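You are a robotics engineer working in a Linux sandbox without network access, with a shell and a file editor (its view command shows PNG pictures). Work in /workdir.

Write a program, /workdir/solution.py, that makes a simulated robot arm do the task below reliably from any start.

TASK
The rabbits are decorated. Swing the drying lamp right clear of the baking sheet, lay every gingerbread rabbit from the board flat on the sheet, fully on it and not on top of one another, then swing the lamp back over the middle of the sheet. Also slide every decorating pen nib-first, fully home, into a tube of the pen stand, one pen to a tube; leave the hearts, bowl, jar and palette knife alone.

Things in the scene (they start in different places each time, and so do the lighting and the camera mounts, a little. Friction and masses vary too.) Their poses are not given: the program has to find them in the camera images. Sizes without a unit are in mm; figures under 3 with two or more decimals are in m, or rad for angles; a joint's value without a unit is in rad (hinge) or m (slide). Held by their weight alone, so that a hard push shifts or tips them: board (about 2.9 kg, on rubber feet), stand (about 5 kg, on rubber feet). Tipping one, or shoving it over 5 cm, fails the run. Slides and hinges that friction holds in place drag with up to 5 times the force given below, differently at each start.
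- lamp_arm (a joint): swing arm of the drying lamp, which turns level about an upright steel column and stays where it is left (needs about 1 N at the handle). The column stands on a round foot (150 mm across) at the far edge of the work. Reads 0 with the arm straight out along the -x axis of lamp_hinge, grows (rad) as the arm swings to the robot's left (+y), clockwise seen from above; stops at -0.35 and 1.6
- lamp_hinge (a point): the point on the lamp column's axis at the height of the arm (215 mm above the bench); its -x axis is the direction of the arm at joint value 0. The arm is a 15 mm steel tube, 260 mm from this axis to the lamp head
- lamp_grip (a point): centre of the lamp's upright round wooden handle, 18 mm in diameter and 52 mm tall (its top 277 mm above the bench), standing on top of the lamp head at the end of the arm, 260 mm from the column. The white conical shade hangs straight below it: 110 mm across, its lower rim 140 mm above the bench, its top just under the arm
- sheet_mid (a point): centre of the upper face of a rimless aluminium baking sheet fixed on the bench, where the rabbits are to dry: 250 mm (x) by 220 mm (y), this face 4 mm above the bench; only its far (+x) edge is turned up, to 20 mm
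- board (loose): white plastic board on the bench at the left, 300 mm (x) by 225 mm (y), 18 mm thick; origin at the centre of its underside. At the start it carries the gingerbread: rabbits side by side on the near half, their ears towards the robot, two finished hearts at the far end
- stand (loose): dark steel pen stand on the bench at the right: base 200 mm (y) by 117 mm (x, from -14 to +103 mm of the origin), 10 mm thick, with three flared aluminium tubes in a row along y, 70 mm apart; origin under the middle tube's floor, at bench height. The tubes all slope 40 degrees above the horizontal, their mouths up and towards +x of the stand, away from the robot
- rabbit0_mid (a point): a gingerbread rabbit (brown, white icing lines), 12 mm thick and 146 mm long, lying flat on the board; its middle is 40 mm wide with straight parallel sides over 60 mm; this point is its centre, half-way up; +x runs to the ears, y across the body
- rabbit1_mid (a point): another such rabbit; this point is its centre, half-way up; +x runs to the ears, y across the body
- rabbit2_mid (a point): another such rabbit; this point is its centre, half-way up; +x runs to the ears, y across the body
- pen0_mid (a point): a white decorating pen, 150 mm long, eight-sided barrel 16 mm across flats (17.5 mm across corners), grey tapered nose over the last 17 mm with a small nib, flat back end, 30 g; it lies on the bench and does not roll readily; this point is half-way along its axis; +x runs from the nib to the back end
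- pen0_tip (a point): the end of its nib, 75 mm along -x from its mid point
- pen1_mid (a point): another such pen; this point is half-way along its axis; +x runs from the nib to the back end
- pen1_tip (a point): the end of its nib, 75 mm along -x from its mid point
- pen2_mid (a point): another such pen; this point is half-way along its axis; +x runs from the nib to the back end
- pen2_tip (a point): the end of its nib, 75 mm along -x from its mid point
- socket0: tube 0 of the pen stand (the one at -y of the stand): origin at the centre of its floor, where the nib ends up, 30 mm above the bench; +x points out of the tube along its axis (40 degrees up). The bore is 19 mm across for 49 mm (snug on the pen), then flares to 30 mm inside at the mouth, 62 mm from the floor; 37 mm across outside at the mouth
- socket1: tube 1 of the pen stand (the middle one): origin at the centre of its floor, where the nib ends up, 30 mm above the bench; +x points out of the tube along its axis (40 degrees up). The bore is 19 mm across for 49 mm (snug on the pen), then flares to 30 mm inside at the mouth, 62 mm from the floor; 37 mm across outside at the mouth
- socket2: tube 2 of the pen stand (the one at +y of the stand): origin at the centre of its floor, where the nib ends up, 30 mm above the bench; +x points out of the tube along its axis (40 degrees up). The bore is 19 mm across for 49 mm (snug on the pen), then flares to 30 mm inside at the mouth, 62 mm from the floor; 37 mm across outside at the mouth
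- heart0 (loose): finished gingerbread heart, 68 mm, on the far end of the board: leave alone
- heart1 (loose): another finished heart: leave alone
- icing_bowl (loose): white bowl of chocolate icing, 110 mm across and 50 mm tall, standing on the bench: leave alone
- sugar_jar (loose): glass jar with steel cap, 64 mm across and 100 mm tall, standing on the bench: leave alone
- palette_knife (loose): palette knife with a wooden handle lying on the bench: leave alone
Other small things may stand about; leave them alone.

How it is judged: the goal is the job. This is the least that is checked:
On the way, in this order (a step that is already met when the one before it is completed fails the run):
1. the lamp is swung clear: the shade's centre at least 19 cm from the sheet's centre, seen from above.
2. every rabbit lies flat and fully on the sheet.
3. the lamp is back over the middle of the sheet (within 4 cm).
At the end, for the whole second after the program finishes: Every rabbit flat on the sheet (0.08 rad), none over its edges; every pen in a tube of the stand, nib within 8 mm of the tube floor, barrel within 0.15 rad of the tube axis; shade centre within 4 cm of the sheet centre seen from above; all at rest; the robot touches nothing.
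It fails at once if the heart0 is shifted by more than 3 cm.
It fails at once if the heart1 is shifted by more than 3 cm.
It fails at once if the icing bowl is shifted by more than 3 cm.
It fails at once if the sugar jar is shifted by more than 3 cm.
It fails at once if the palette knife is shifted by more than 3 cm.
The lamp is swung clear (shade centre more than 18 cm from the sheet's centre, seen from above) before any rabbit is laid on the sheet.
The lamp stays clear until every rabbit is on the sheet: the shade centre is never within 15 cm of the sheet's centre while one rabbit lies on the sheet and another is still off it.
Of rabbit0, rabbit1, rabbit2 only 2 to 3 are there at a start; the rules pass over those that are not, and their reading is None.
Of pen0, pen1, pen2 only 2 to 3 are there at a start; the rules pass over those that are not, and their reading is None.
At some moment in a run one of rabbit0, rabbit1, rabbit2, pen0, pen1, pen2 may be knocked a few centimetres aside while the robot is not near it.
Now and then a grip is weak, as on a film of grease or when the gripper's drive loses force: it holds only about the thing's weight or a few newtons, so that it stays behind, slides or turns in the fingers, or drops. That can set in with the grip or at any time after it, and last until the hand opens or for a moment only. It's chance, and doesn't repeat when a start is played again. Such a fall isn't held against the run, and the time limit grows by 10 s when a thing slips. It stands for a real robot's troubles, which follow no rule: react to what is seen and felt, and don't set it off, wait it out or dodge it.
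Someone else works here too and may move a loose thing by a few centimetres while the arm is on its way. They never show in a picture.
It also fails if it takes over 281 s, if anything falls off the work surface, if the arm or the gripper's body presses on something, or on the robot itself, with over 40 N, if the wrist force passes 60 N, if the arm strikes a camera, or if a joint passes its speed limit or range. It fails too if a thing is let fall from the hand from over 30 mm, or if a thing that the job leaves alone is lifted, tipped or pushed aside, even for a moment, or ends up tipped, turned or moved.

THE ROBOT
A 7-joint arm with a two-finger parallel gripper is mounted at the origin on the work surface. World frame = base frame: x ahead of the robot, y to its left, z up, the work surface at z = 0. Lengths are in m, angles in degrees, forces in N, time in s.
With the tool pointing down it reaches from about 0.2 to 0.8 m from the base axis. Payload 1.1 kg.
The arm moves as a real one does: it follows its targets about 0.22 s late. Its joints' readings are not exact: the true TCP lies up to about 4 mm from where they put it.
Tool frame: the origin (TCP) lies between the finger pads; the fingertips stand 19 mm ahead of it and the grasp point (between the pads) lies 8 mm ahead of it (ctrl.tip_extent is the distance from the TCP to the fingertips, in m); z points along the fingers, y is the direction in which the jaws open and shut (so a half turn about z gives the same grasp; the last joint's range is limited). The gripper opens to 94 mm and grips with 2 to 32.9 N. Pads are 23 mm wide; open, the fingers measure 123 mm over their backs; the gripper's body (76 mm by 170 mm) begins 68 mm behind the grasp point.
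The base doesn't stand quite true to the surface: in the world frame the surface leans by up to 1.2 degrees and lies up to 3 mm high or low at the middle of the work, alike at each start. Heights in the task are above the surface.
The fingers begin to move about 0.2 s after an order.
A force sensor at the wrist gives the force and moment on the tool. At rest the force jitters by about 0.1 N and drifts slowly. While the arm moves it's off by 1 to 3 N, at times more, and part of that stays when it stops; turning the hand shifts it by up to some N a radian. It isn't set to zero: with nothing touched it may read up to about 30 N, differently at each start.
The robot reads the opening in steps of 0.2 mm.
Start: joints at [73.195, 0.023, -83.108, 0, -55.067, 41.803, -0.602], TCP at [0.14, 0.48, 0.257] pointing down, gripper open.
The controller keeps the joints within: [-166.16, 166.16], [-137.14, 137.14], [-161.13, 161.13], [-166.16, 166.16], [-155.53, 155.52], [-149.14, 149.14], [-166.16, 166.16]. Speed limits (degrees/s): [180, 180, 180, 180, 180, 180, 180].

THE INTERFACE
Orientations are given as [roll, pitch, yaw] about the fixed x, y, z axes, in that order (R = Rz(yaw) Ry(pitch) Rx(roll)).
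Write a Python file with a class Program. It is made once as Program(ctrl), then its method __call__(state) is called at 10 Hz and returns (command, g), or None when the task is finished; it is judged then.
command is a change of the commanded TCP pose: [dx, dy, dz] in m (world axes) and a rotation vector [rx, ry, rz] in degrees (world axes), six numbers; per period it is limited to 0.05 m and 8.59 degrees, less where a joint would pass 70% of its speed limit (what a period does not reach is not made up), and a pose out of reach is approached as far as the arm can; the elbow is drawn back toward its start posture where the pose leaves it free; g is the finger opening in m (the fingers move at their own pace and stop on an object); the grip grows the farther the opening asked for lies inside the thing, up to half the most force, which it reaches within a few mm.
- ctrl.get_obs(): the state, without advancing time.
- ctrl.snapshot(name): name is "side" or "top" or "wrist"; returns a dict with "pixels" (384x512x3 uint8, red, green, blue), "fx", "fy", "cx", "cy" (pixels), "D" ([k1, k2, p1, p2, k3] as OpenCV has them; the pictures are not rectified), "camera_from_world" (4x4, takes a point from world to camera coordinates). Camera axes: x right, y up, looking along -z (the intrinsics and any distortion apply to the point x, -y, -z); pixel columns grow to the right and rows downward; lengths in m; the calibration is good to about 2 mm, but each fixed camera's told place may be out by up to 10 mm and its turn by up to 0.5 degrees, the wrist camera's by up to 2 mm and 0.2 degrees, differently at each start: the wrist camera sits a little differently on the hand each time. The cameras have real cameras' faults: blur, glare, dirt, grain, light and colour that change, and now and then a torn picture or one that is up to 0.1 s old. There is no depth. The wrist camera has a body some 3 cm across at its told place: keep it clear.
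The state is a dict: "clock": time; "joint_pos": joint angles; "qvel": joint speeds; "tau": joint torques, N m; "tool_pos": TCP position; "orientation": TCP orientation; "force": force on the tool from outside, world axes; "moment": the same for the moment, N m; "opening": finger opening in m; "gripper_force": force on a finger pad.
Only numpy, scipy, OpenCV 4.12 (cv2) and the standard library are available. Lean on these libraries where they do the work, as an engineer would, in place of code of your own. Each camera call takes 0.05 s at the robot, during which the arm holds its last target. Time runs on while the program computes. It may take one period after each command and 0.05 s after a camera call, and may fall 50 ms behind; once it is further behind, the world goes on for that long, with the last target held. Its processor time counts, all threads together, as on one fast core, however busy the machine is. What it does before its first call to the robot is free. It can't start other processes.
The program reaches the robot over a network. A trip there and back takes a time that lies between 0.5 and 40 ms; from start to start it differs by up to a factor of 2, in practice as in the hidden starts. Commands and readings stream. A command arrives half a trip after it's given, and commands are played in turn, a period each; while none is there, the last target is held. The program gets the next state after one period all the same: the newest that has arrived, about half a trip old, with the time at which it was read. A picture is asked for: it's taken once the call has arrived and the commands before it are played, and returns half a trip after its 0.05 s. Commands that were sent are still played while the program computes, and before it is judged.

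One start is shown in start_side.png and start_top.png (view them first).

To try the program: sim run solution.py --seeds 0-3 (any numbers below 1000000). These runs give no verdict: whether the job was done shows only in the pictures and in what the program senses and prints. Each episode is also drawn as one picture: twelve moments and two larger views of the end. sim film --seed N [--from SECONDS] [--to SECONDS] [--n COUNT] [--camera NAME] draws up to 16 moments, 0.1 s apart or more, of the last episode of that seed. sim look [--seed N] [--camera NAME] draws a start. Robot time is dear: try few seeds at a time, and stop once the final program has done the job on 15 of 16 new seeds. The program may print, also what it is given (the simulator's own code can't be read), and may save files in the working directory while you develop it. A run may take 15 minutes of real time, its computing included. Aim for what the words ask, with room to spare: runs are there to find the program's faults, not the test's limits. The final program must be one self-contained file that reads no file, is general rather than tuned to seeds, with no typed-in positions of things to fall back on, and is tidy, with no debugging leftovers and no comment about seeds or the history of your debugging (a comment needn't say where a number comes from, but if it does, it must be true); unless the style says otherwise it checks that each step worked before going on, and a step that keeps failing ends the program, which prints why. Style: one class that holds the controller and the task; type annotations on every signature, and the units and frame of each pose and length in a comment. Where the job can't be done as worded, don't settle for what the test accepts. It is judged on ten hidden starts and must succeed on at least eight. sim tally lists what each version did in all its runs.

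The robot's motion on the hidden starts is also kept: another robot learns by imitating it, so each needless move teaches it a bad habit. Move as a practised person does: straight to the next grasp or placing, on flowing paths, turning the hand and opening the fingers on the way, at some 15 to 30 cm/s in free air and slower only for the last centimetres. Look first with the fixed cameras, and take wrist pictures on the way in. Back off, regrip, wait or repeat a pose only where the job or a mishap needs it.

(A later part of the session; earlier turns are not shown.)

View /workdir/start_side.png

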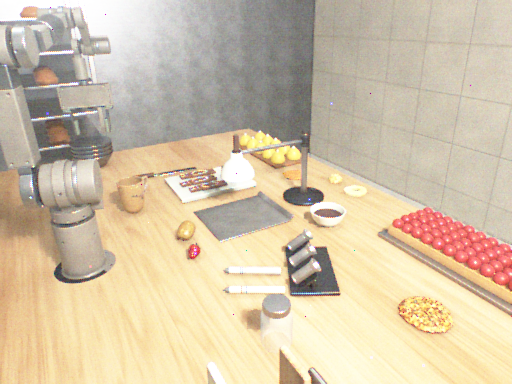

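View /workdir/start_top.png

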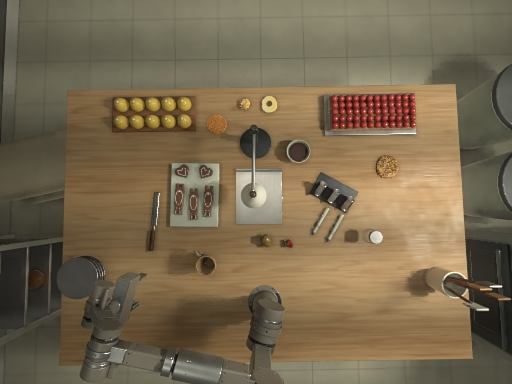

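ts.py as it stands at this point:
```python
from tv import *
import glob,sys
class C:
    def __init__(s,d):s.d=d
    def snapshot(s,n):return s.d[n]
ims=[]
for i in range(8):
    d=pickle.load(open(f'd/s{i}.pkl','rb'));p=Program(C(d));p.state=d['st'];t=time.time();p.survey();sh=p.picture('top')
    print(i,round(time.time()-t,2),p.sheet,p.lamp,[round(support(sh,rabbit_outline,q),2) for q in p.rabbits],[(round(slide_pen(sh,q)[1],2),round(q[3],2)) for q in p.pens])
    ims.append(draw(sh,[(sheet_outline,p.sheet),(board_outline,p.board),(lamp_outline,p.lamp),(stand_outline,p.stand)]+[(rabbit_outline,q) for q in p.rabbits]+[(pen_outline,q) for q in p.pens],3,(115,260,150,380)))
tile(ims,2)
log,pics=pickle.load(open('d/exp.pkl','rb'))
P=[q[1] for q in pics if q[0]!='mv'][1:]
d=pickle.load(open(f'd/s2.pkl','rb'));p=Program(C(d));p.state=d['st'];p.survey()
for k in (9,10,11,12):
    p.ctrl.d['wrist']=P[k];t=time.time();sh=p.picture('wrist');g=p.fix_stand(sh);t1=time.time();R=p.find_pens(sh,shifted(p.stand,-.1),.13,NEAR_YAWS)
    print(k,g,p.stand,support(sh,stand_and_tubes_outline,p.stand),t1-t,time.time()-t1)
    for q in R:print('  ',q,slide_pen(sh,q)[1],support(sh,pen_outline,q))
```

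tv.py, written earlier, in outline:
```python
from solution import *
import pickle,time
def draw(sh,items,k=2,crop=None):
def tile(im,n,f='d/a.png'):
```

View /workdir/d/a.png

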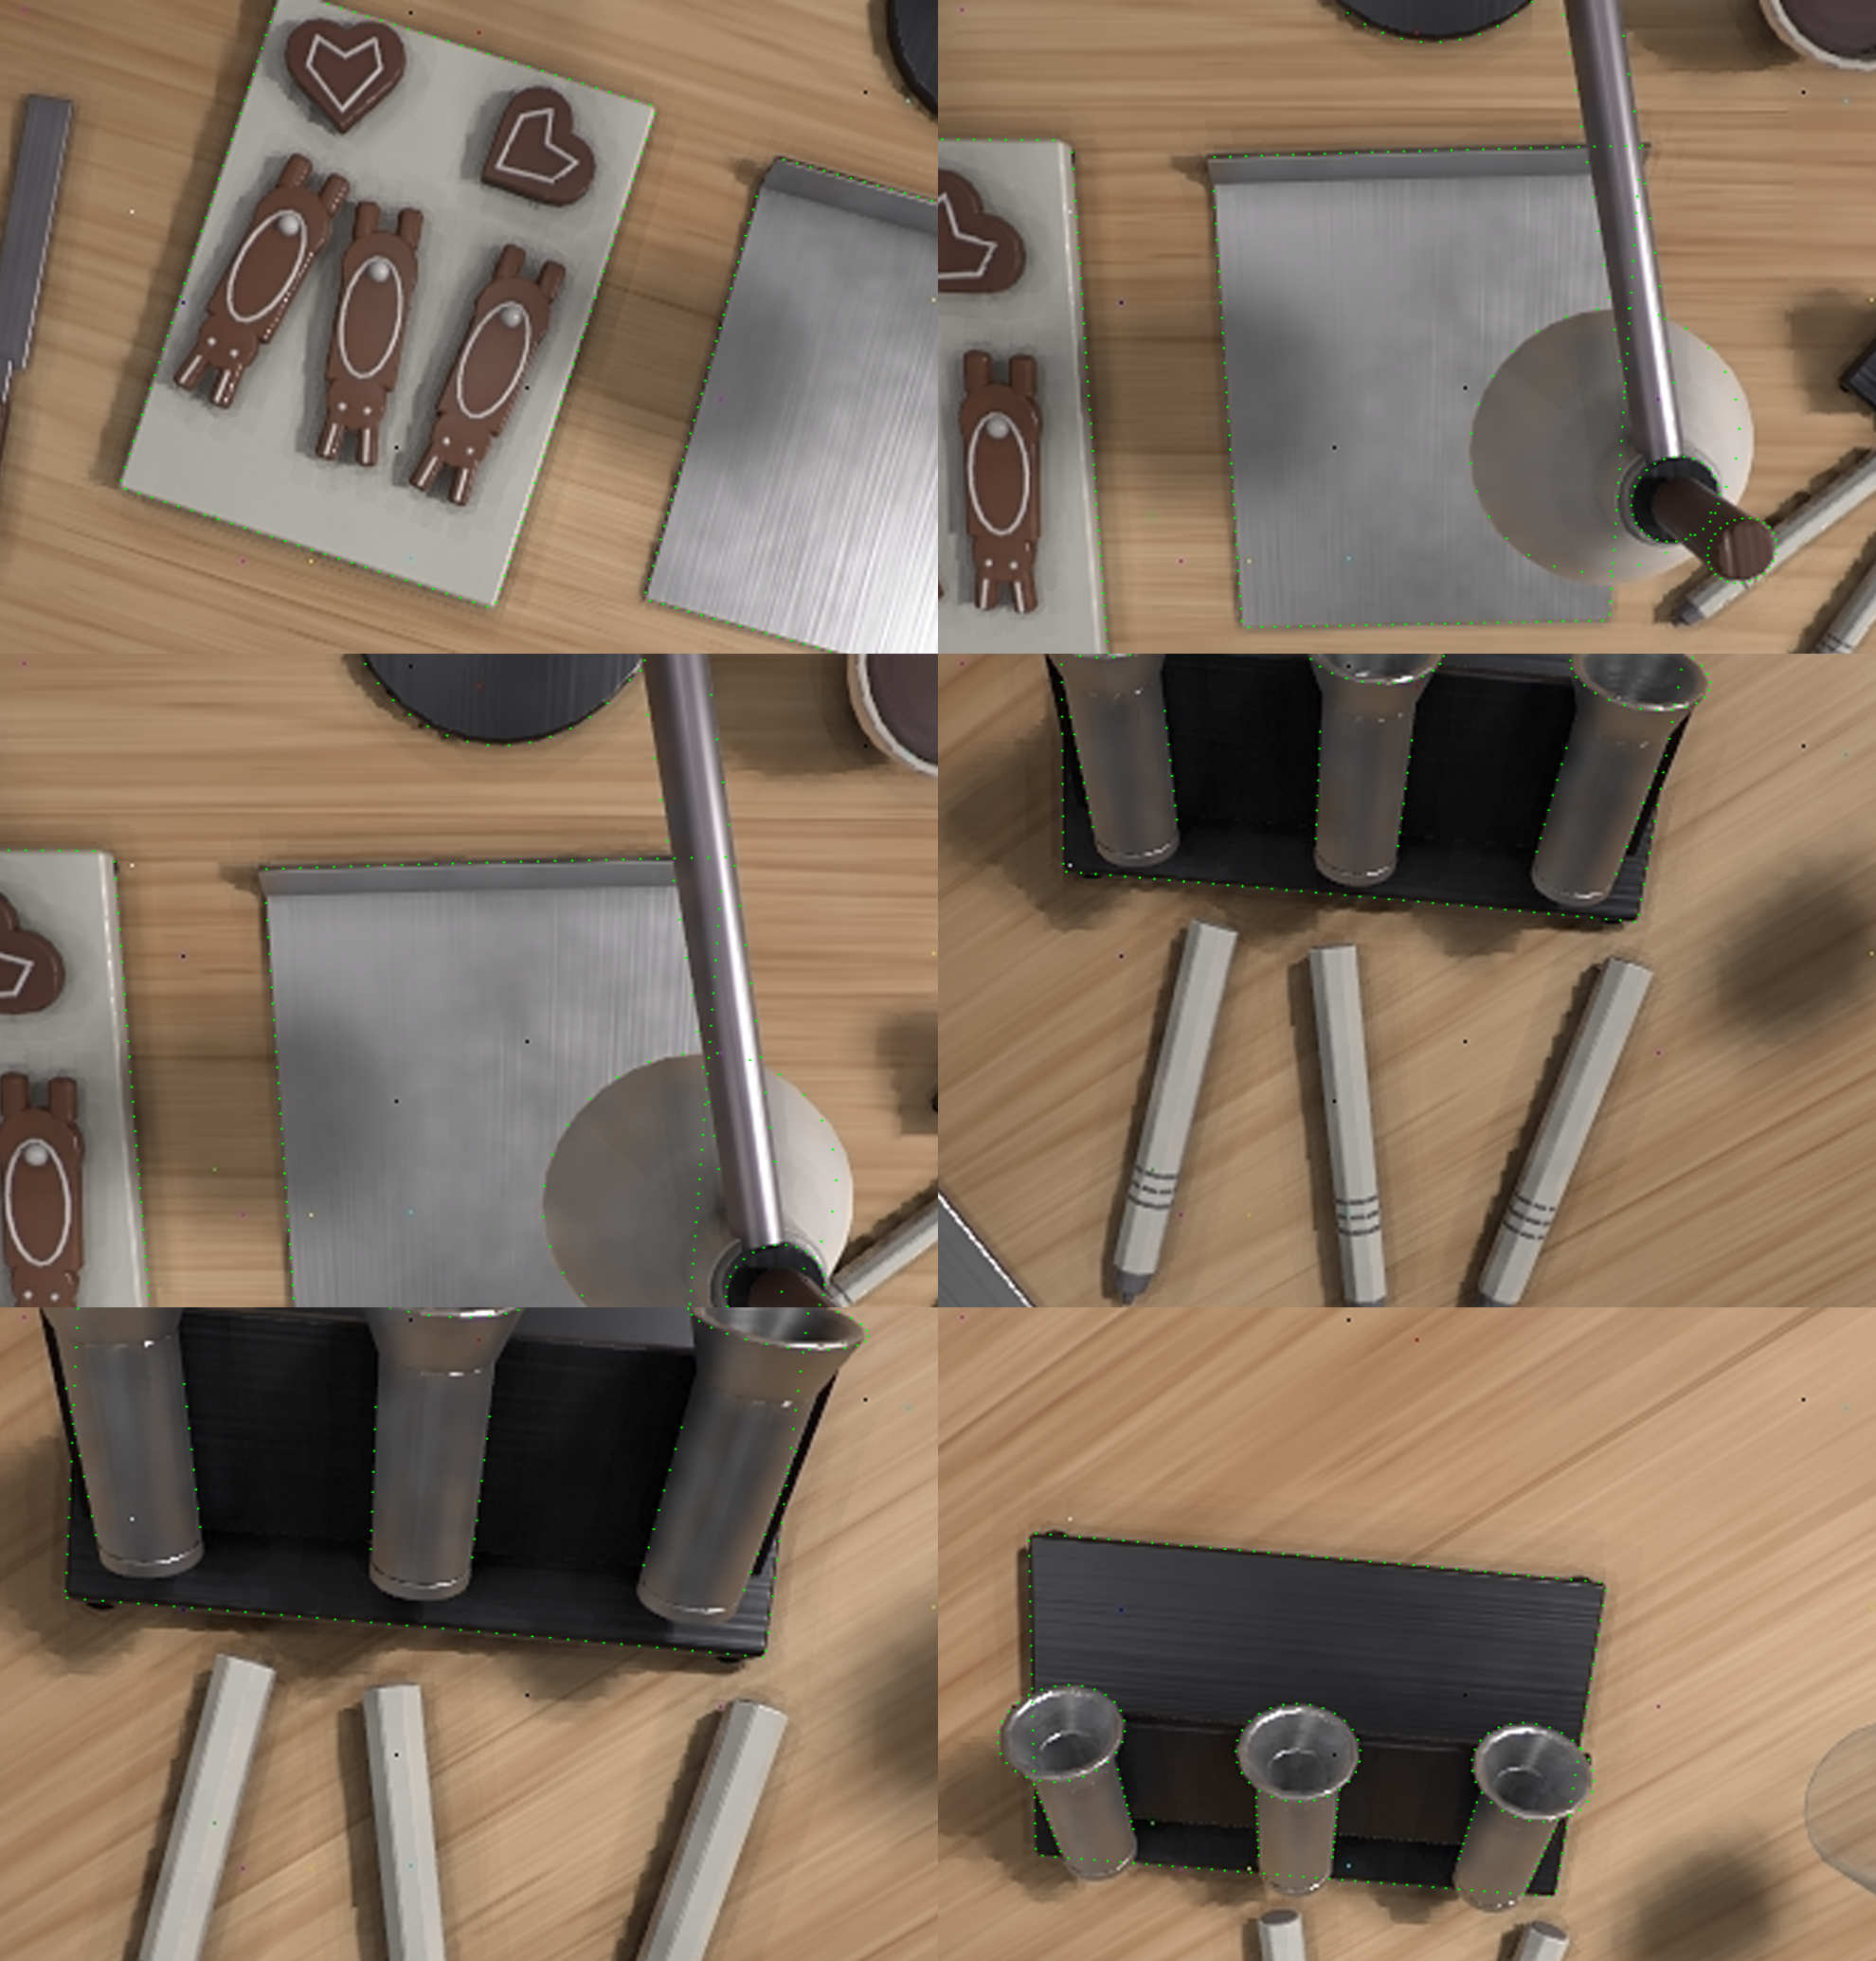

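```bash
cd /workdir; sed -i 's/to_world/to_bench/' tv.py; python3 ts.py
cat > tail.py <<'E'


import pickle as _pk, os as _os, time as _tm, inspect as _ins, traceback as _tb
_Base = Program
np.set_printoptions(precision=4, suppress=True, linewidth=200)
class _Ctrl:
    def __init__(s, c, o): s.c, s.o = c, o
    def snapshot(s, n):
        r = s.c.snapshot(n); o = s.o
        o._pics.append(dict(cam=n, snap=r, t=o.state['clock'], who=[f.function for f in _ins.stack(0)[2:5]], items=[], hand=o.hand(),
            mem={k: _pk.loads(_pk.dumps(getattr(o, k))) for k in 'sheet board stand lamp rabbits pens laid filled mount rabbit_count pen_count'.split()}))
        return r
    def get_obs(s): return s.c.get_obs()
class Program(_Base):
    def __init__(s, c):
        s._pics, s._log, s._txt = [], [], []
        super().__init__(_Ctrl(c, s))
    def __call__(s, st):
        t = _tm.process_time()
        try: r = super().__call__(st)
        except Exception: print(_tb.format_exc()); r = None
        g = s.steps; names = []
        while g is not None and hasattr(g, 'gi_code'): names.append(g.gi_code.co_name); g = g.gi_yieldfrom
        s._log.append(dict(st=st, target=s.target.copy(), hand=s.hand(), g=s.opening, who=names, cpu=_tm.process_time() - t))
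        if r is None:
            end = {n: s.ctrl.c.snapshot(n) for n in ('top', 'side')}
            name = f"d/r{abs(int(s._pics[1]['snap']['camera_from_world'][0,3]*1e6))}_{int(_tm.time())%100000}.pkl"
            _pk.dump(dict(pics=s._pics, log=s._log, txt=s._txt, end=end), open(name, 'wb')); print('LOG', name)
        return r
    def _p(s, *a): s._txt.append(f"{s.state['clock']:.1f} " + ' '.join(str(x) for x in a))
    def _add(s, o, p, hand=False): s._pics[-1]['items'].append((o.__name__, p, hand))
    def find_rabbits(s, sh, *a):
        r = super().find_rabbits(sh, *a); s._p('rabbits', [(p, round(support(sh, rabbit_outline, p), 2)) for p in r], 'board', s.board)
        for p in r: s._add(rabbit_outline, p)
        s._add(board_outline, s.board); s._add(sheet_outline, s.sheet); return r
    def find_pens(s, sh, *a):
        r = super().find_pens(sh, *a); s._p('pens', [(p, round(slide_pen(sh, p)[1], 2)) for p in r])
        for p in r: s._add(pen_outline, p)
        return r
    def fix_stand(s, sh):
        r = super().fix_stand(sh); s._p('stand', r, s.stand, round(support(sh, stand_and_tubes_outline, s.stand), 2)); s._add(stand_and_tubes_outline, s.stand); return r
    def held_pen(s, h):
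        r = super().held_pen(h); s._p('held', h, r)
        if r is not None: s._add(pen_outline, r, True)
        return r
    def seated(s, sh, t):
        r = super().seated(sh, t); h = s.in_tube(t, 0.0); p, m = slide_pen(sh, refine(sh, pen_tail_outline, h, (0.003, 0.003, 0.002, 0.02, 0.02), (8, 4)))
        s._p('seated', r, to_local(h, p[:3]), round(m, 2)); s._add(pen_outline, p); return r
    def swing_lamp(s, g):
        s._add(lamp_outline, s.lamp); s._add(sheet_outline, s.sheet); s._p('lamp', s.lamp, 'sheet', s.sheet, 'goal', g)
        yield from super().swing_lamp(g); s._add(lamp_outline, s.lamp)
    def plan_grasp(s, *a):
        r = super().plan_grasp(*a); s._p('plan', r[0], round(r[1], 4), round(r[2], 4)); return r
    def lower(s, *a, **k):
        r = yield from super().lower(*a, **k); s._p('lower', r); return r
E
cat > go.sh <<'E'
cat solution.py tail.py $2 > dev.py; sim run dev.py --seeds $1
E
cat > show.py <<'E'
from tv import *
import sys,solution
d=pickle.load(open(sys.argv[1],'rb'))
if 't' in sys.argv[2]:print('\n'.join(d['txt']))
if 'l' in sys.argv[2]:
    a,b=map(float,sys.argv[3:5])
    for l in d['log']:
        st=l['st']
        if a<=st['clock']<=b:print(f"{st['clock']:.2f}",'/'.join(l['who'][-3:]),l['target'],((l['hand']-l['target'])[:3]*1e3).round(1),st['force'].round(1),round(l['g'],4),round(st['opening'],4),round(st['gripper_force'],1),round(l['cpu'],2))
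if 'p' in sys.argv[2]:
    ims=[];a,b=map(float,sys.argv[3:5]) if len(sys.argv)>3 else (0.05,999)
    for p in d['pics']:
        if not a<=p['t']<=b:continue
        hand=any(i[2] for i in p['items'])
        sh=viewed(p['snap'],p['mem']['mount'] if hand else p['snap']['camera_from_world']@BENCH)
        im=draw(sh,[(getattr(solution,o),q) for o,q,h in p['items']],1,(0,280,0,512)).copy()
        cv2.putText(im,f"{p['t']:.1f} {p['who'][0]} {p['who'][1]}",(2,275),0,.5,(0,255,255));ims.append(im)
    tile(ims,4)
E
sh go.sh 3
```

View /workdir/d/a.png

```text
0 0.42 [ 0.5194  0.0403  0.     -0.0547  0.    ] [ 0.7659  0.0236  0.     -0.2416  0.    ] [0.86, 0.84, 0.71] [(4.92, np.float64(-0.68)), (4.82, np.float64(-0.53))]
1 0.41 [0.4905 0.0487 0.     0.0526 0.    ] [0.7517 0.0509 0.     0.1666 0.    ] [0.95, 0.94, 0.92] [(4.87, np.float64(-0.5)), (4.69, np.float64(-0.51)), (4.62, np.float64(-0.8))]
2 0.37 [0.4777 0.0131 0.     0.031  0.    ] [0.7395 0.0175 0.     0.2479 0.    ] [0.88, 0.86, 0.87] [(5.02, np.float64(-0.82)), (4.89, np.float64(-0.44)), (4.5, np.float64(-0.85))]
3 0.36 [ 0.5103  0.0523  0.     -0.0125  0.    ] [ 0.7714  0.0314  0.     -0.1107  0.    ] [0.93, 0.91] [(5.19, np.float64(-0.66)), (5.09, np.float64(-0.89)), (5.03, np.float64(-0.37))]
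4 0.37 [ 0.5002  0.0282  0.     -0.0676  0.    ] [ 0.7532  0.0278  0.     -0.0984  0.    ] [0.94, 0.89, 0.9] [(4.89, np.float64(-0.57)), (4.75, np.float64(-0.73))]
5 0.36 [ 0.5085  0.0382  0.     -0.0754  0.    ] [0.7707 0.034  0.     0.2384 0.    ] [0.91, 0.92, 0.88] [(4.69, np.float64(-0.66)), (4.65, np.float64(-0.61)), (4.53, np.float64(-0.33))]
6 0.29 [0.5032 0.0319 0.     0.0093 0.    ] [ 0.7578  0.0254  0.     -0.2986  0.    ] [0.93, 0.91] [(5.05, np.float64(-0.48)), (5.09, np.float64(-0.73))]
7 0.42 [0.5141 0.0269 0.     0.0041 0.    ] [0.7619 0.0366 0.     0.0942 0.    ] [0.87, 0.88, 0.86] [(5.17, np.float64(-0.44)), (5.0, np.float64(-0.62))]
9 True [ 0.4488 -0.2916 -0.     -0.6619  0.    ] 0.7815927303186148 0.04922771453857422 0.12317371368408203
   [ 0.4053 -0.1832  0.008  -0.8324  0.    ] 6.397333114345837 1.0
   [ 0.3183 -0.3006  0.008  -0.86    0.    ] 5.49243706961471 1.0
   [ 0.3605 -0.237   0.008  -0.4549  0.    ] 5.2916600058476035 1.0
10 False [ 0.4488 -0.2916 -0.     -0.6619  0.    ] 0.8334796912568257 0.047113895416259766 0.11654543876647949
   [ 0.4057 -0.1835  0.008  -0.8333  0.    ] 5.0107714921235775 1.0
   [ 0.3607 -0.2373  0.008  -0.4561  0.    ] 3.769895746310538 1.0
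   [ 0.3181 -0.3014  0.008  -0.8638  0.    ] 3.3879201511541788 1.0
11 True [ 0.4442 -0.2911 -0.0007 -0.5492  0.    ] 0.6473411844956916 0.05312681198120117 0.13026690483093262
   [ 0.4061 -0.1835  0.0073 -0.8336  0.    ] 3.125956922769544 1.0
   [ 0.3608 -0.2373  0.0073 -0.4545  0.    ] 2.779144763946526 1.0
   [ 0.3193 -0.3009  0.0073 -0.8798  0.    ] 2.477838790416717 1.0
12 True [ 0.4504 -0.2929  0.0005 -0.6323  0.    ] 0.8056263683104007 0.05756974220275879 0.07916069030761719
seed 3: ran (86.47 s, 1.4 s of it while the program computed)
  peaks (forces smoothed over 0.04 s; joint_speed as a share of its limit): {'wrist_N': 48.8, 'joint_speed': 0.4}; upsets: ['pen2 knocked at 35.9 s']
  printed:
    34.3 s: laying the pen down to grasp it afresh
    78.8 s: a finger came down on something
    81.9 s: a finger came down on something
    84.8 s: a finger came down on something
    Stopped at 85.0 s: a pen cannot be found or stowed
    LOG d/r3297_21363.pkl
seed 3 drawn, picture: /workdir/pics/film_10_3.png
1 run
```

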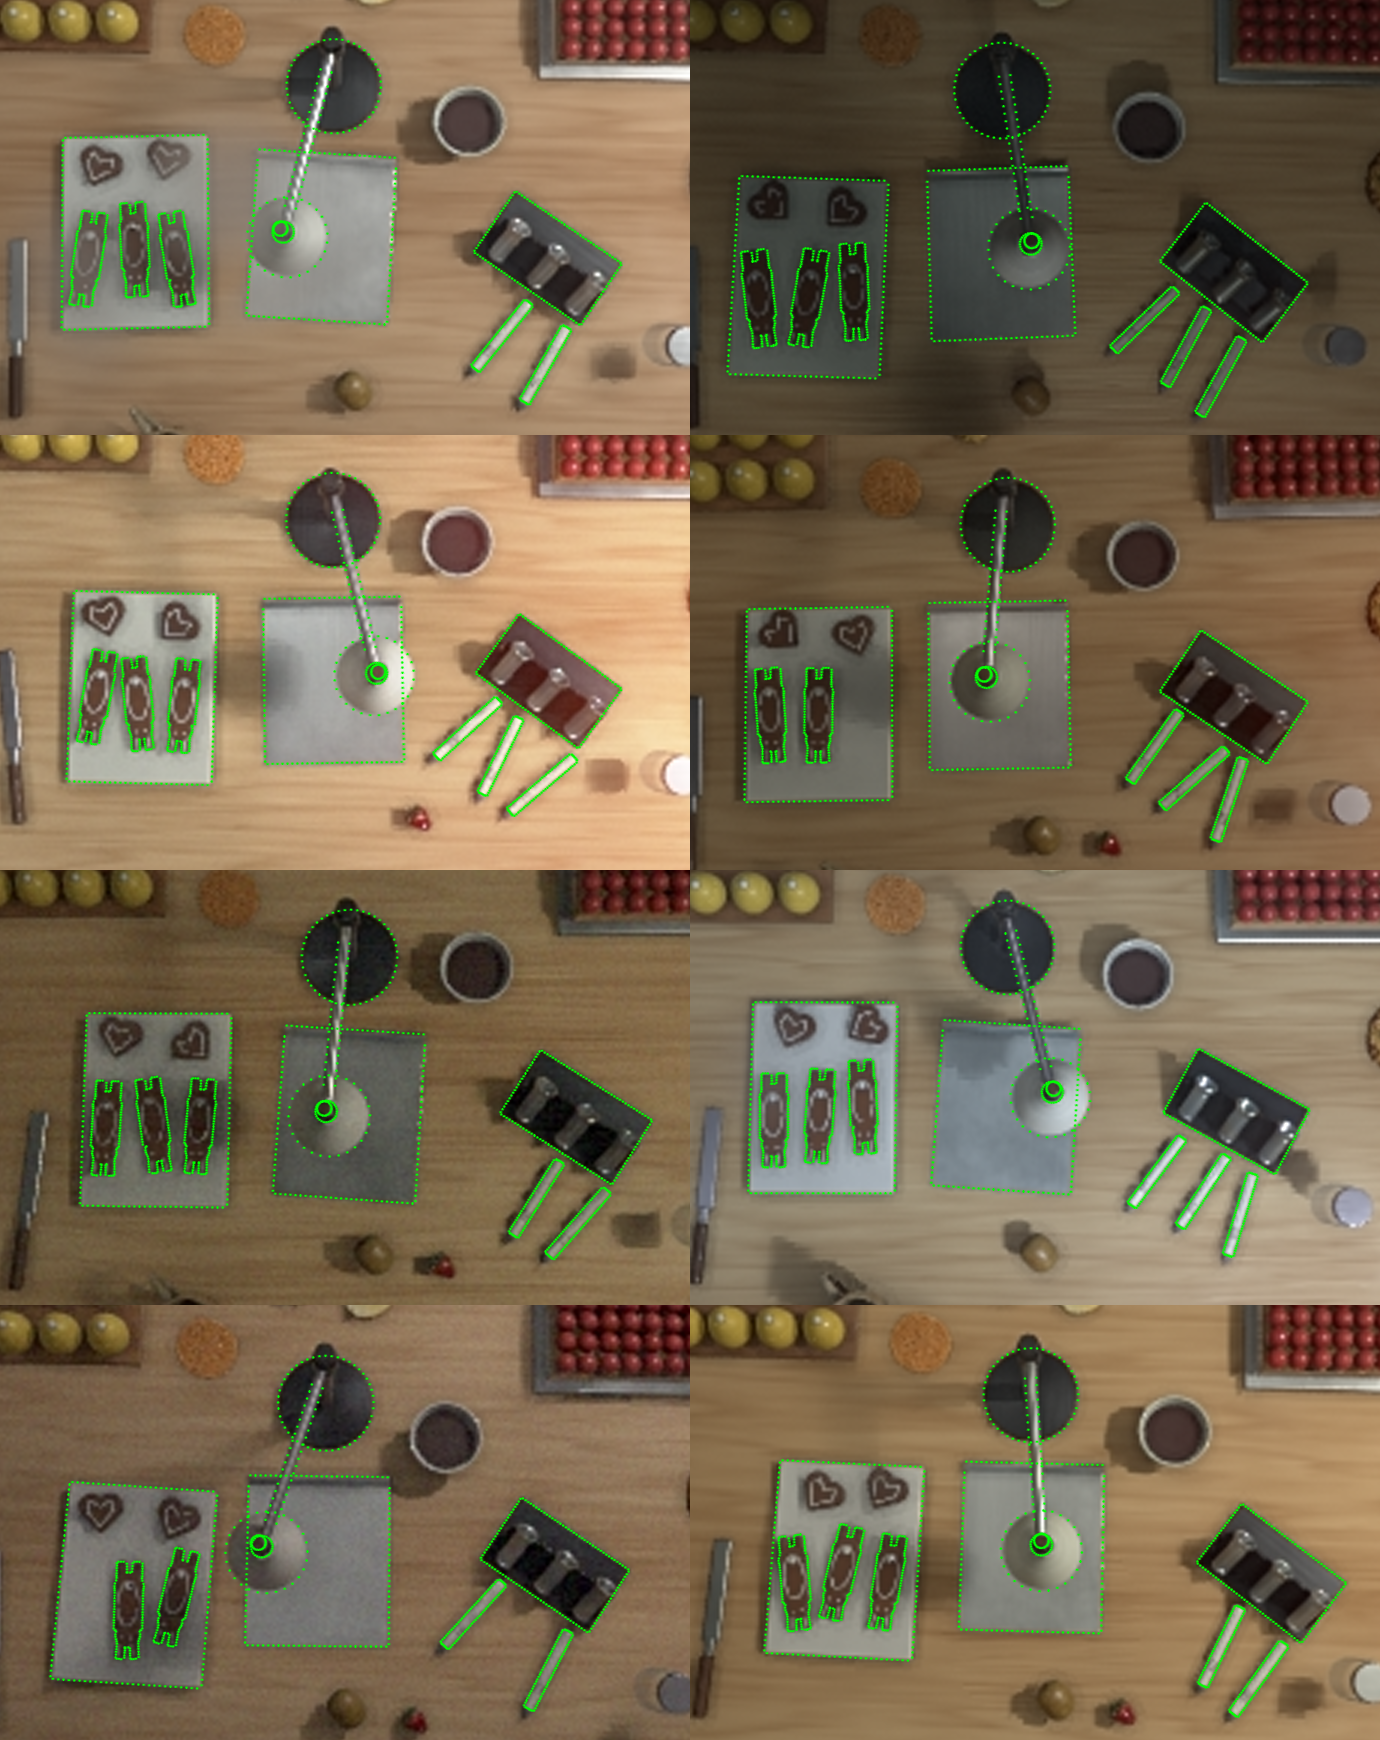

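```bash
cd /workdir; python3 show.py d/r3297_21363.pkl tp 0.05 75
```

View /workdir/d/a.png

```text
0.0 rabbits [(array([0.439 , 0.247 , 0.024 , 3.0552, 0.    ]), 0.88), (array([0.4513, 0.3834, 0.024 , 2.9801, 0.    ]), 0.88), (array([0.4414, 0.3174, 0.024 , 3.2666, 0.    ]), 0.89)] board [ 0.4673  0.3144  0.     -0.0102  0.    ]
0.0 pens [(array([ 0.4043, -0.1935,  0.008 , -0.8209,  0.    ]), 5.04), (array([ 0.3604, -0.2486,  0.008 , -0.4434,  0.    ]), 4.93), (array([ 0.3176, -0.3112,  0.008 , -0.8531,  0.    ]), 4.54)]
3.5 lamp [ 0.7387  0.0225 -0.0037  0.2479  0.    ] sheet [ 0.4753  0.0212 -0.0004  0.0253  0.    ] goal -1.2448857416564851
4.9 lower 0.0
11.0 rabbits [(array([0.4393, 0.2528, 0.0236, 3.0451, 0.    ]), 1.0), (array([0.4531, 0.3895, 0.0236, 2.9377, 0.    ]), 0.94), (array([0.442 , 0.3232, 0.0236, 3.2624, 0.    ]), 0.96)] board [ 0.4649  0.3203 -0.0004 -0.0142  0.    ]
11.0 plan [ 0.4392  0.2522  0.0301 -0.0964  0.    ] 0.0548 0.0135
11.0 plan [0.4421 0.3226 0.0301 0.1208 0.    ] 0.0524 0.0112
11.0 plan [ 0.4455  0.3926  0.0301 -0.2039  0.    ] 0.053 0.01
12.5 lower 0.0
15.2 lower 0.0
15.4 rabbits [(array([ 0.477 , -0.0449,  0.0096,  3.1688,  0.    ]), 0.95)] board [ 0.4649  0.3203 -0.0004 -0.0142  0.    ]
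17.8 rabbits [(array([0.4527, 0.3889, 0.023 , 2.9446, 0.    ]), 0.98), (array([0.4421, 0.3222, 0.023 , 3.2694, 0.    ]), 0.98)] board [ 0.4649  0.3201 -0.001  -0.0112  0.    ]
17.8 plan [0.4423 0.3211 0.0295 0.1278 0.    ] 0.0537 0.0115
17.8 plan [ 0.4451  0.3919  0.0295 -0.197   0.    ] 0.0531 0.0103
19.2 lower 0.0
21.9 lower 0.0
22.1 rabbits [(array([0.4742, 0.0213, 0.0096, 3.163 , 0.    ]), 0.97)] board [ 0.4649  0.3201 -0.001  -0.0112  0.    ]
24.5 rabbits [(array([0.4523, 0.3884, 0.0233, 2.9461, 0.    ]), 0.99)] board [ 0.4649  0.3201 -0.0007 -0.011   0.    ]
24.5 plan [ 0.4523  0.3884  0.0298 -0.1955  0.    ] 0.056 0.0655
26.0 lower 0.0
28.7 lower 0.0
28.9 rabbits [(array([0.4733, 0.0875, 0.0096, 3.1651, 0.    ]), 1.0)] board [ 0.4649  0.3201 -0.0007 -0.011   0.    ]
31.5 stand True [ 0.4528 -0.2893 -0.0003 -0.6312  0.    ] 0.64
31.5 pens [(array([ 0.3184, -0.3005,  0.0077, -0.8675,  0.    ]), 4.87), (array([ 0.36  , -0.2372,  0.0077, -0.4547,  0.    ]), 4.8), (array([ 0.4052, -0.1836,  0.0077, -0.833 ,  0.    ]), 3.93)]
31.5 plan [ 0.414  -0.1932  0.0122 -0.833   0.    ] 0.032 0.0309
31.5 plan [ 0.3717 -0.2429  0.0122 -0.4547  0.    ] 0.032 0.0324
31.5 plan [ 0.3268 -0.3104  0.0122 -0.8675  0.    ] 0.032 0.0501
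33.3 lower 0.0
34.3 held [-0.013  -0.     -0.0055  0.      0.    ] [-0.0124 -0.0008 -0.0123 -0.0046 -0.1957]
34.5 lower None
36.4 stand True [ 0.4498 -0.2932 -0.0003 -0.6341  0.    ] 0.9
36.4 pens [(array([ 0.3185, -0.3003,  0.0077, -0.865 ,  0.    ]), 4.8), (array([ 0.3601, -0.2372,  0.0077, -0.4548,  0.    ]), 4.72)]
36.4 plan [ 0.3718 -0.2429  0.0122 -0.4548  0.    ] 0.032 0.0474
36.4 plan [ 0.3269 -0.3101  0.0122 -0.865   0.    ] 0.032 0.0499
38.3 lower 0.0
39.3 held [-0.0131 -0.     -0.0055  0.      0.    ] [ 0.0012 -0.001  -0.0112  0.0005 -0.0063]
40.7 held [-0.0131 -0.     -0.0055  0.      0.    ] [-0.0108 -0.0011 -0.0105  0.0008 -0.0495]
43.9 seated True [ 0.0037 -0.0003 -0.0156] 1.98
46.0 stand True [ 0.451  -0.2928 -0.0006 -0.6323  0.    ] 0.89
46.0 pens [(array([ 0.3198, -0.3001,  0.0074, -0.8564,  0.    ]), 3.56)]
46.0 plan [ 0.3283 -0.31    0.0119 -0.8564  0.    ] 0.032 0.0775
47.8 lower 0.0
48.8 held [-0.013  -0.     -0.0055  0.      0.    ] [-0.0117 -0.0004 -0.0029 -0.0051 -0.1102]
50.2 held [-0.013  -0.     -0.0055  0.      0.    ] [-0.0114 -0.0012 -0.0114  0.0015 -0.0446]
53.2 seated True [ 0.0034 -0.0005 -0.0176] 1.96
55.4 stand True [ 0.4496 -0.2919 -0.0004 -0.6336  0.    ] 0.92
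55.4 seated False [0.0364 0.0026 0.0011] -1.78
55.4 seated False [-0.0088  0.0004 -0.0368] 3.27
55.4 seated False [ 0.0091  0.0001 -0.0005] 2.99
55.4 pens [(array([ 0.462 , -0.3984,  0.0176, -0.7835,  0.    ]), 2.76), (array([ 0.5084, -0.3349,  0.0176, -0.6733,  0.    ]), 2.73), (array([ 0.4771, -0.081 ,  0.0116,  0.0548,  0.    ]), 2.1)]
57.5 stand True [ 0.4532 -0.288   0.0023 -0.6186  0.    ] 0.58
57.5 pens []
59.4 stand True [ 0.4496 -0.2921 -0.0002 -0.6333  0.    ] 0.92
59.4 seated False [0.0373 0.0036 0.0012] -1.81
59.4 seated False [-0.0072 -0.0004 -0.0349] 3.21
59.4 seated False [ 0.0096  0.     -0.0004] 3.13
59.4 pens [(array([ 0.4588, -0.4014,  0.0178, -0.706 ,  0.    ]), 2.96), (array([ 0.5077, -0.3357,  0.0178, -0.6929,  0.    ]), 2.73), (array([ 0.4755, -0.0806,  0.0116,  0.0583,  0.    ]), 2.32)]
61.5 stand True [ 0.4508 -0.2926  0.0039 -0.5945  0.    ] 0.83
61.5 pens []
63.4 stand True [ 0.4496 -0.2921  0.0002 -0.6343  0.    ] 0.92
63.4 seated False [0.0361 0.0034 0.0003] -1.87
63.4 seated True [-0.0029  0.0002 -0.0267] 3.09
63.4 seated False [ 0.0289 -0.0044 -0.0099] 2.64
63.4 pens [(array([ 0.4615, -0.3993,  0.0182, -0.7864,  0.    ]), 2.86), (array([ 0.4701, -0.081 ,  0.0116,  0.0376,  0.    ]), 2.04)]
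65.5 stand True [ 0.4532 -0.2881  0.0022 -0.6159  0.    ] 0.59
65.5 pens []
67.4 stand True [ 0.4496 -0.2921 -0.0002 -0.6323  0.    ] 0.93
67.4 seated False [ 0.0358  0.004  -0.0004] -1.82
67.4 seated False [-0.0077 -0.0004 -0.035 ] 3.3
67.4 seated False [ 0.0086  0.0005 -0.001 ] 2.67
67.4 pens [(array([ 0.4594, -0.4011,  0.0178, -0.7181,  0.    ]), 2.91), (array([ 0.5063, -0.3369,  0.0178, -0.6453,  0.    ]), 3.12), (array([ 0.4754, -0.0807,  0.0116,  0.0542,  0.    ]), 2.28)]
69.6 stand True [ 0.4496 -0.2912  0.0043 -0.618   0.    ] 0.85
69.6 pens []
71.5 stand True [ 0.4496 -0.2921 -0.0002 -0.6325  0.    ] 0.92
71.5 seated False [-0.0702  0.0156  0.0011] -1.91
71.5 seated False [ 0.0092 -0.0023 -0.0007] 3.34
71.5 seated False [-0.0243 -0.0086 -0.001 ] -1.53
71.5 pens [(array([ 0.5059, -0.3378,  0.0178, -0.6156,  0.    ]), 3.32), (array([ 0.4801, -0.4172,  0.0178, -0.7104,  0.    ]), 2.73), (array([ 0.4726, -0.0806,  0.0116,  0.0682,  0.    ]), 2.35)]
73.7 stand True [ 0.4496 -0.2913  0.004  -0.6193  0.    ] 0.87
73.7 pens []
75.5 stand True [ 0.4496 -0.2921  0.0001 -0.6324  0.    ] 0.92
75.5 seated False [0.0358 0.0032 0.0006] -1.83
75.5 seated False [ 0.0084 -0.0019 -0.0018] 3.36
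75.5 seated False [0.009 0.    0.   ] 3.17
75.5 pens [(array([ 0.5058, -0.3381,  0.0181, -0.6165,  0.    ]), 3.29), (array([ 0.4607, -0.4006,  0.0181, -0.7222,  0.    ]), 2.73)]
77.5 stand False [ 0.4496 -0.2921  0.0001 -0.6324  0.    ] 0.72
77.5 stand False [ 0.4496 -0.2921  0.0001 -0.6324  0.    ] 0.72
77.5 pens [(array([ 0.4838, -0.3213,  0.0181, -0.6175,  0.    ]), 2.43), (array([ 0.4318, -0.3917,  0.0181, -0.7041,  0.    ]), 2.39)]
77.5 plan [ 0.4944 -0.3288  0.0226 -0.6175  0.    ] 0.032 0.0566
77.5 plan [ 0.4392 -0.3938  0.0226 -0.7041  0.    ] 0.0255 -0.0147
78.8 lower 0.05809521407747646
80.6 stand False [ 0.4496 -0.2921  0.0001 -0.6324  0.    ] 0.79
80.6 stand False [ 0.4496 -0.2921  0.0001 -0.6324  0.    ] 0.78
80.6 pens [(array([ 0.4909, -0.3258,  0.0181, -0.6446,  0.    ]), 3.59), (array([ 0.4417, -0.3921,  0.0181, -0.8428,  0.    ]), 3.25)]
80.6 plan [ 0.5013 -0.3336  0.0226 -0.6446  0.    ] 0.032 0.0517
80.6 plan [ 0.4487 -0.3952  0.0226 -0.8428  0.    ] 0.0255 -0.0123
81.9 lower 0.05563178998926084
83.6 stand True [ 0.4513 -0.2857 -0.0117 -0.628   0.    ] 0.62
83.6 pens [(array([ 0.4372, -0.3938,  0.0063, -0.8136,  0.    ]), 3.01), (array([ 0.4871, -0.3234,  0.0063, -0.6317,  0.    ]), 3.0)]
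83.6 plan [ 0.4976 -0.3311  0.0108 -0.6317  0.    ] 0.032 0.0554
83.6 plan [ 0.4461 -0.4033  0.0108 -0.8136  0.    ] 0.019 -0.0221
84.8 lower 0.06435717318014401
```

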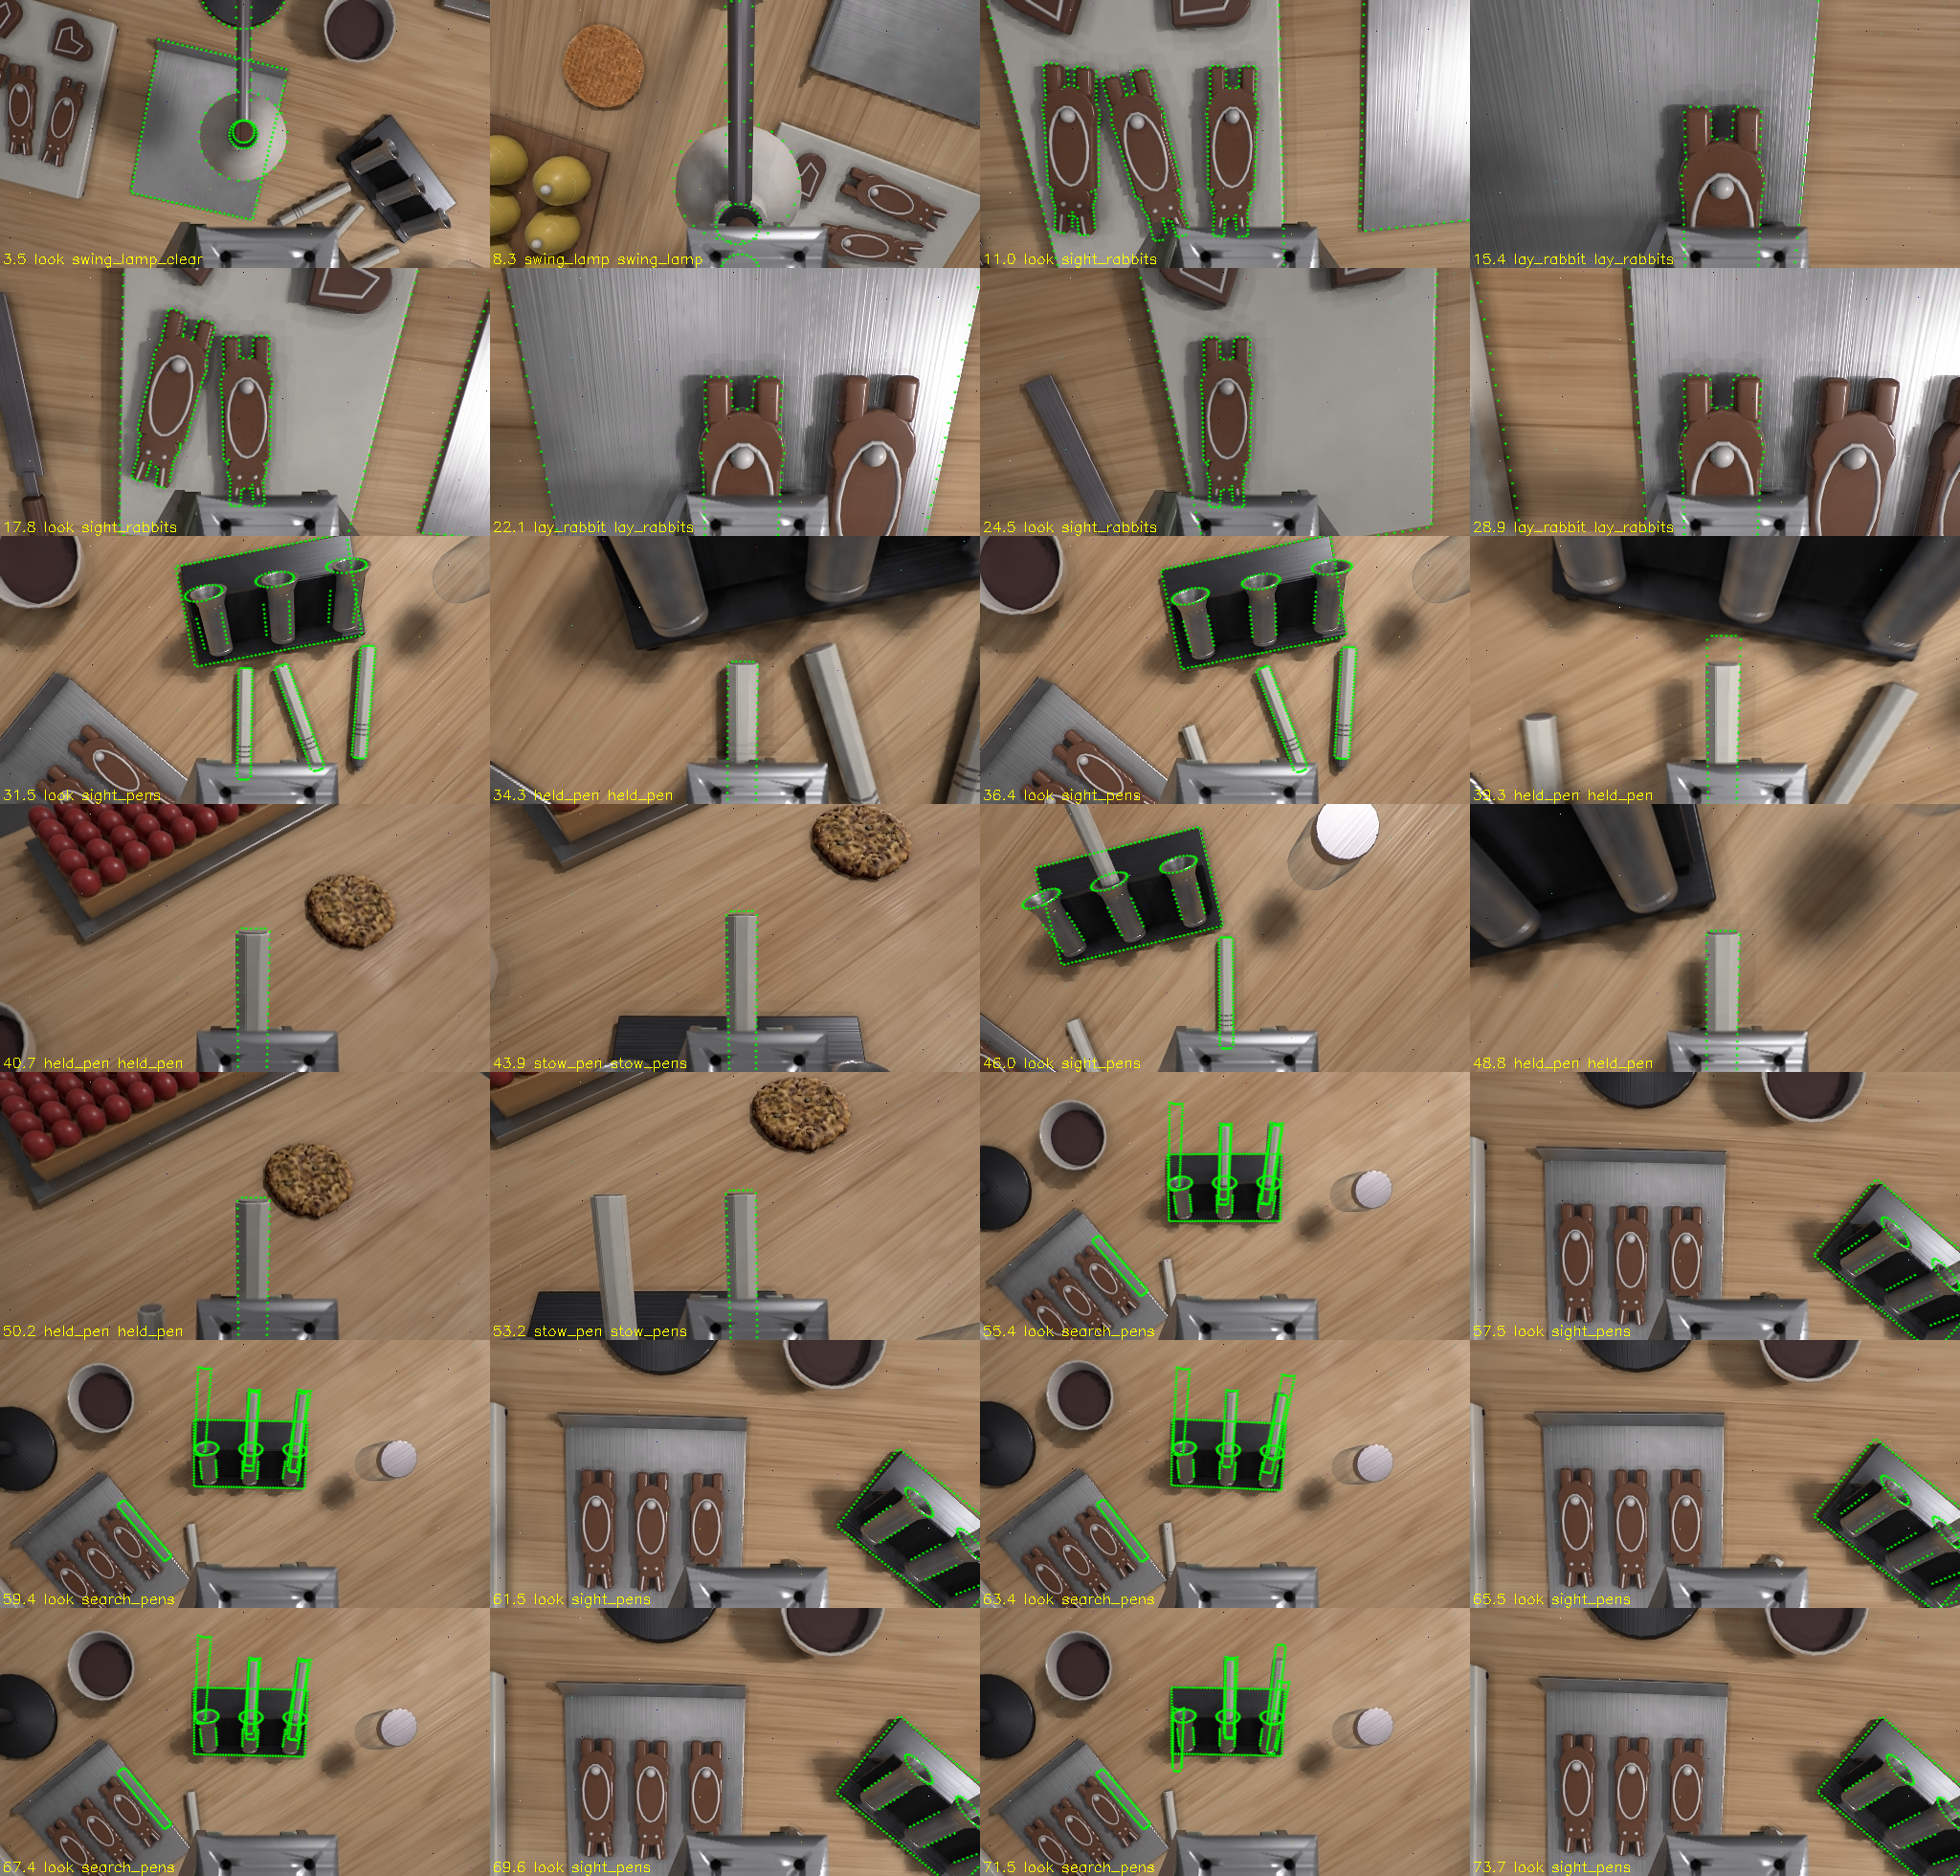

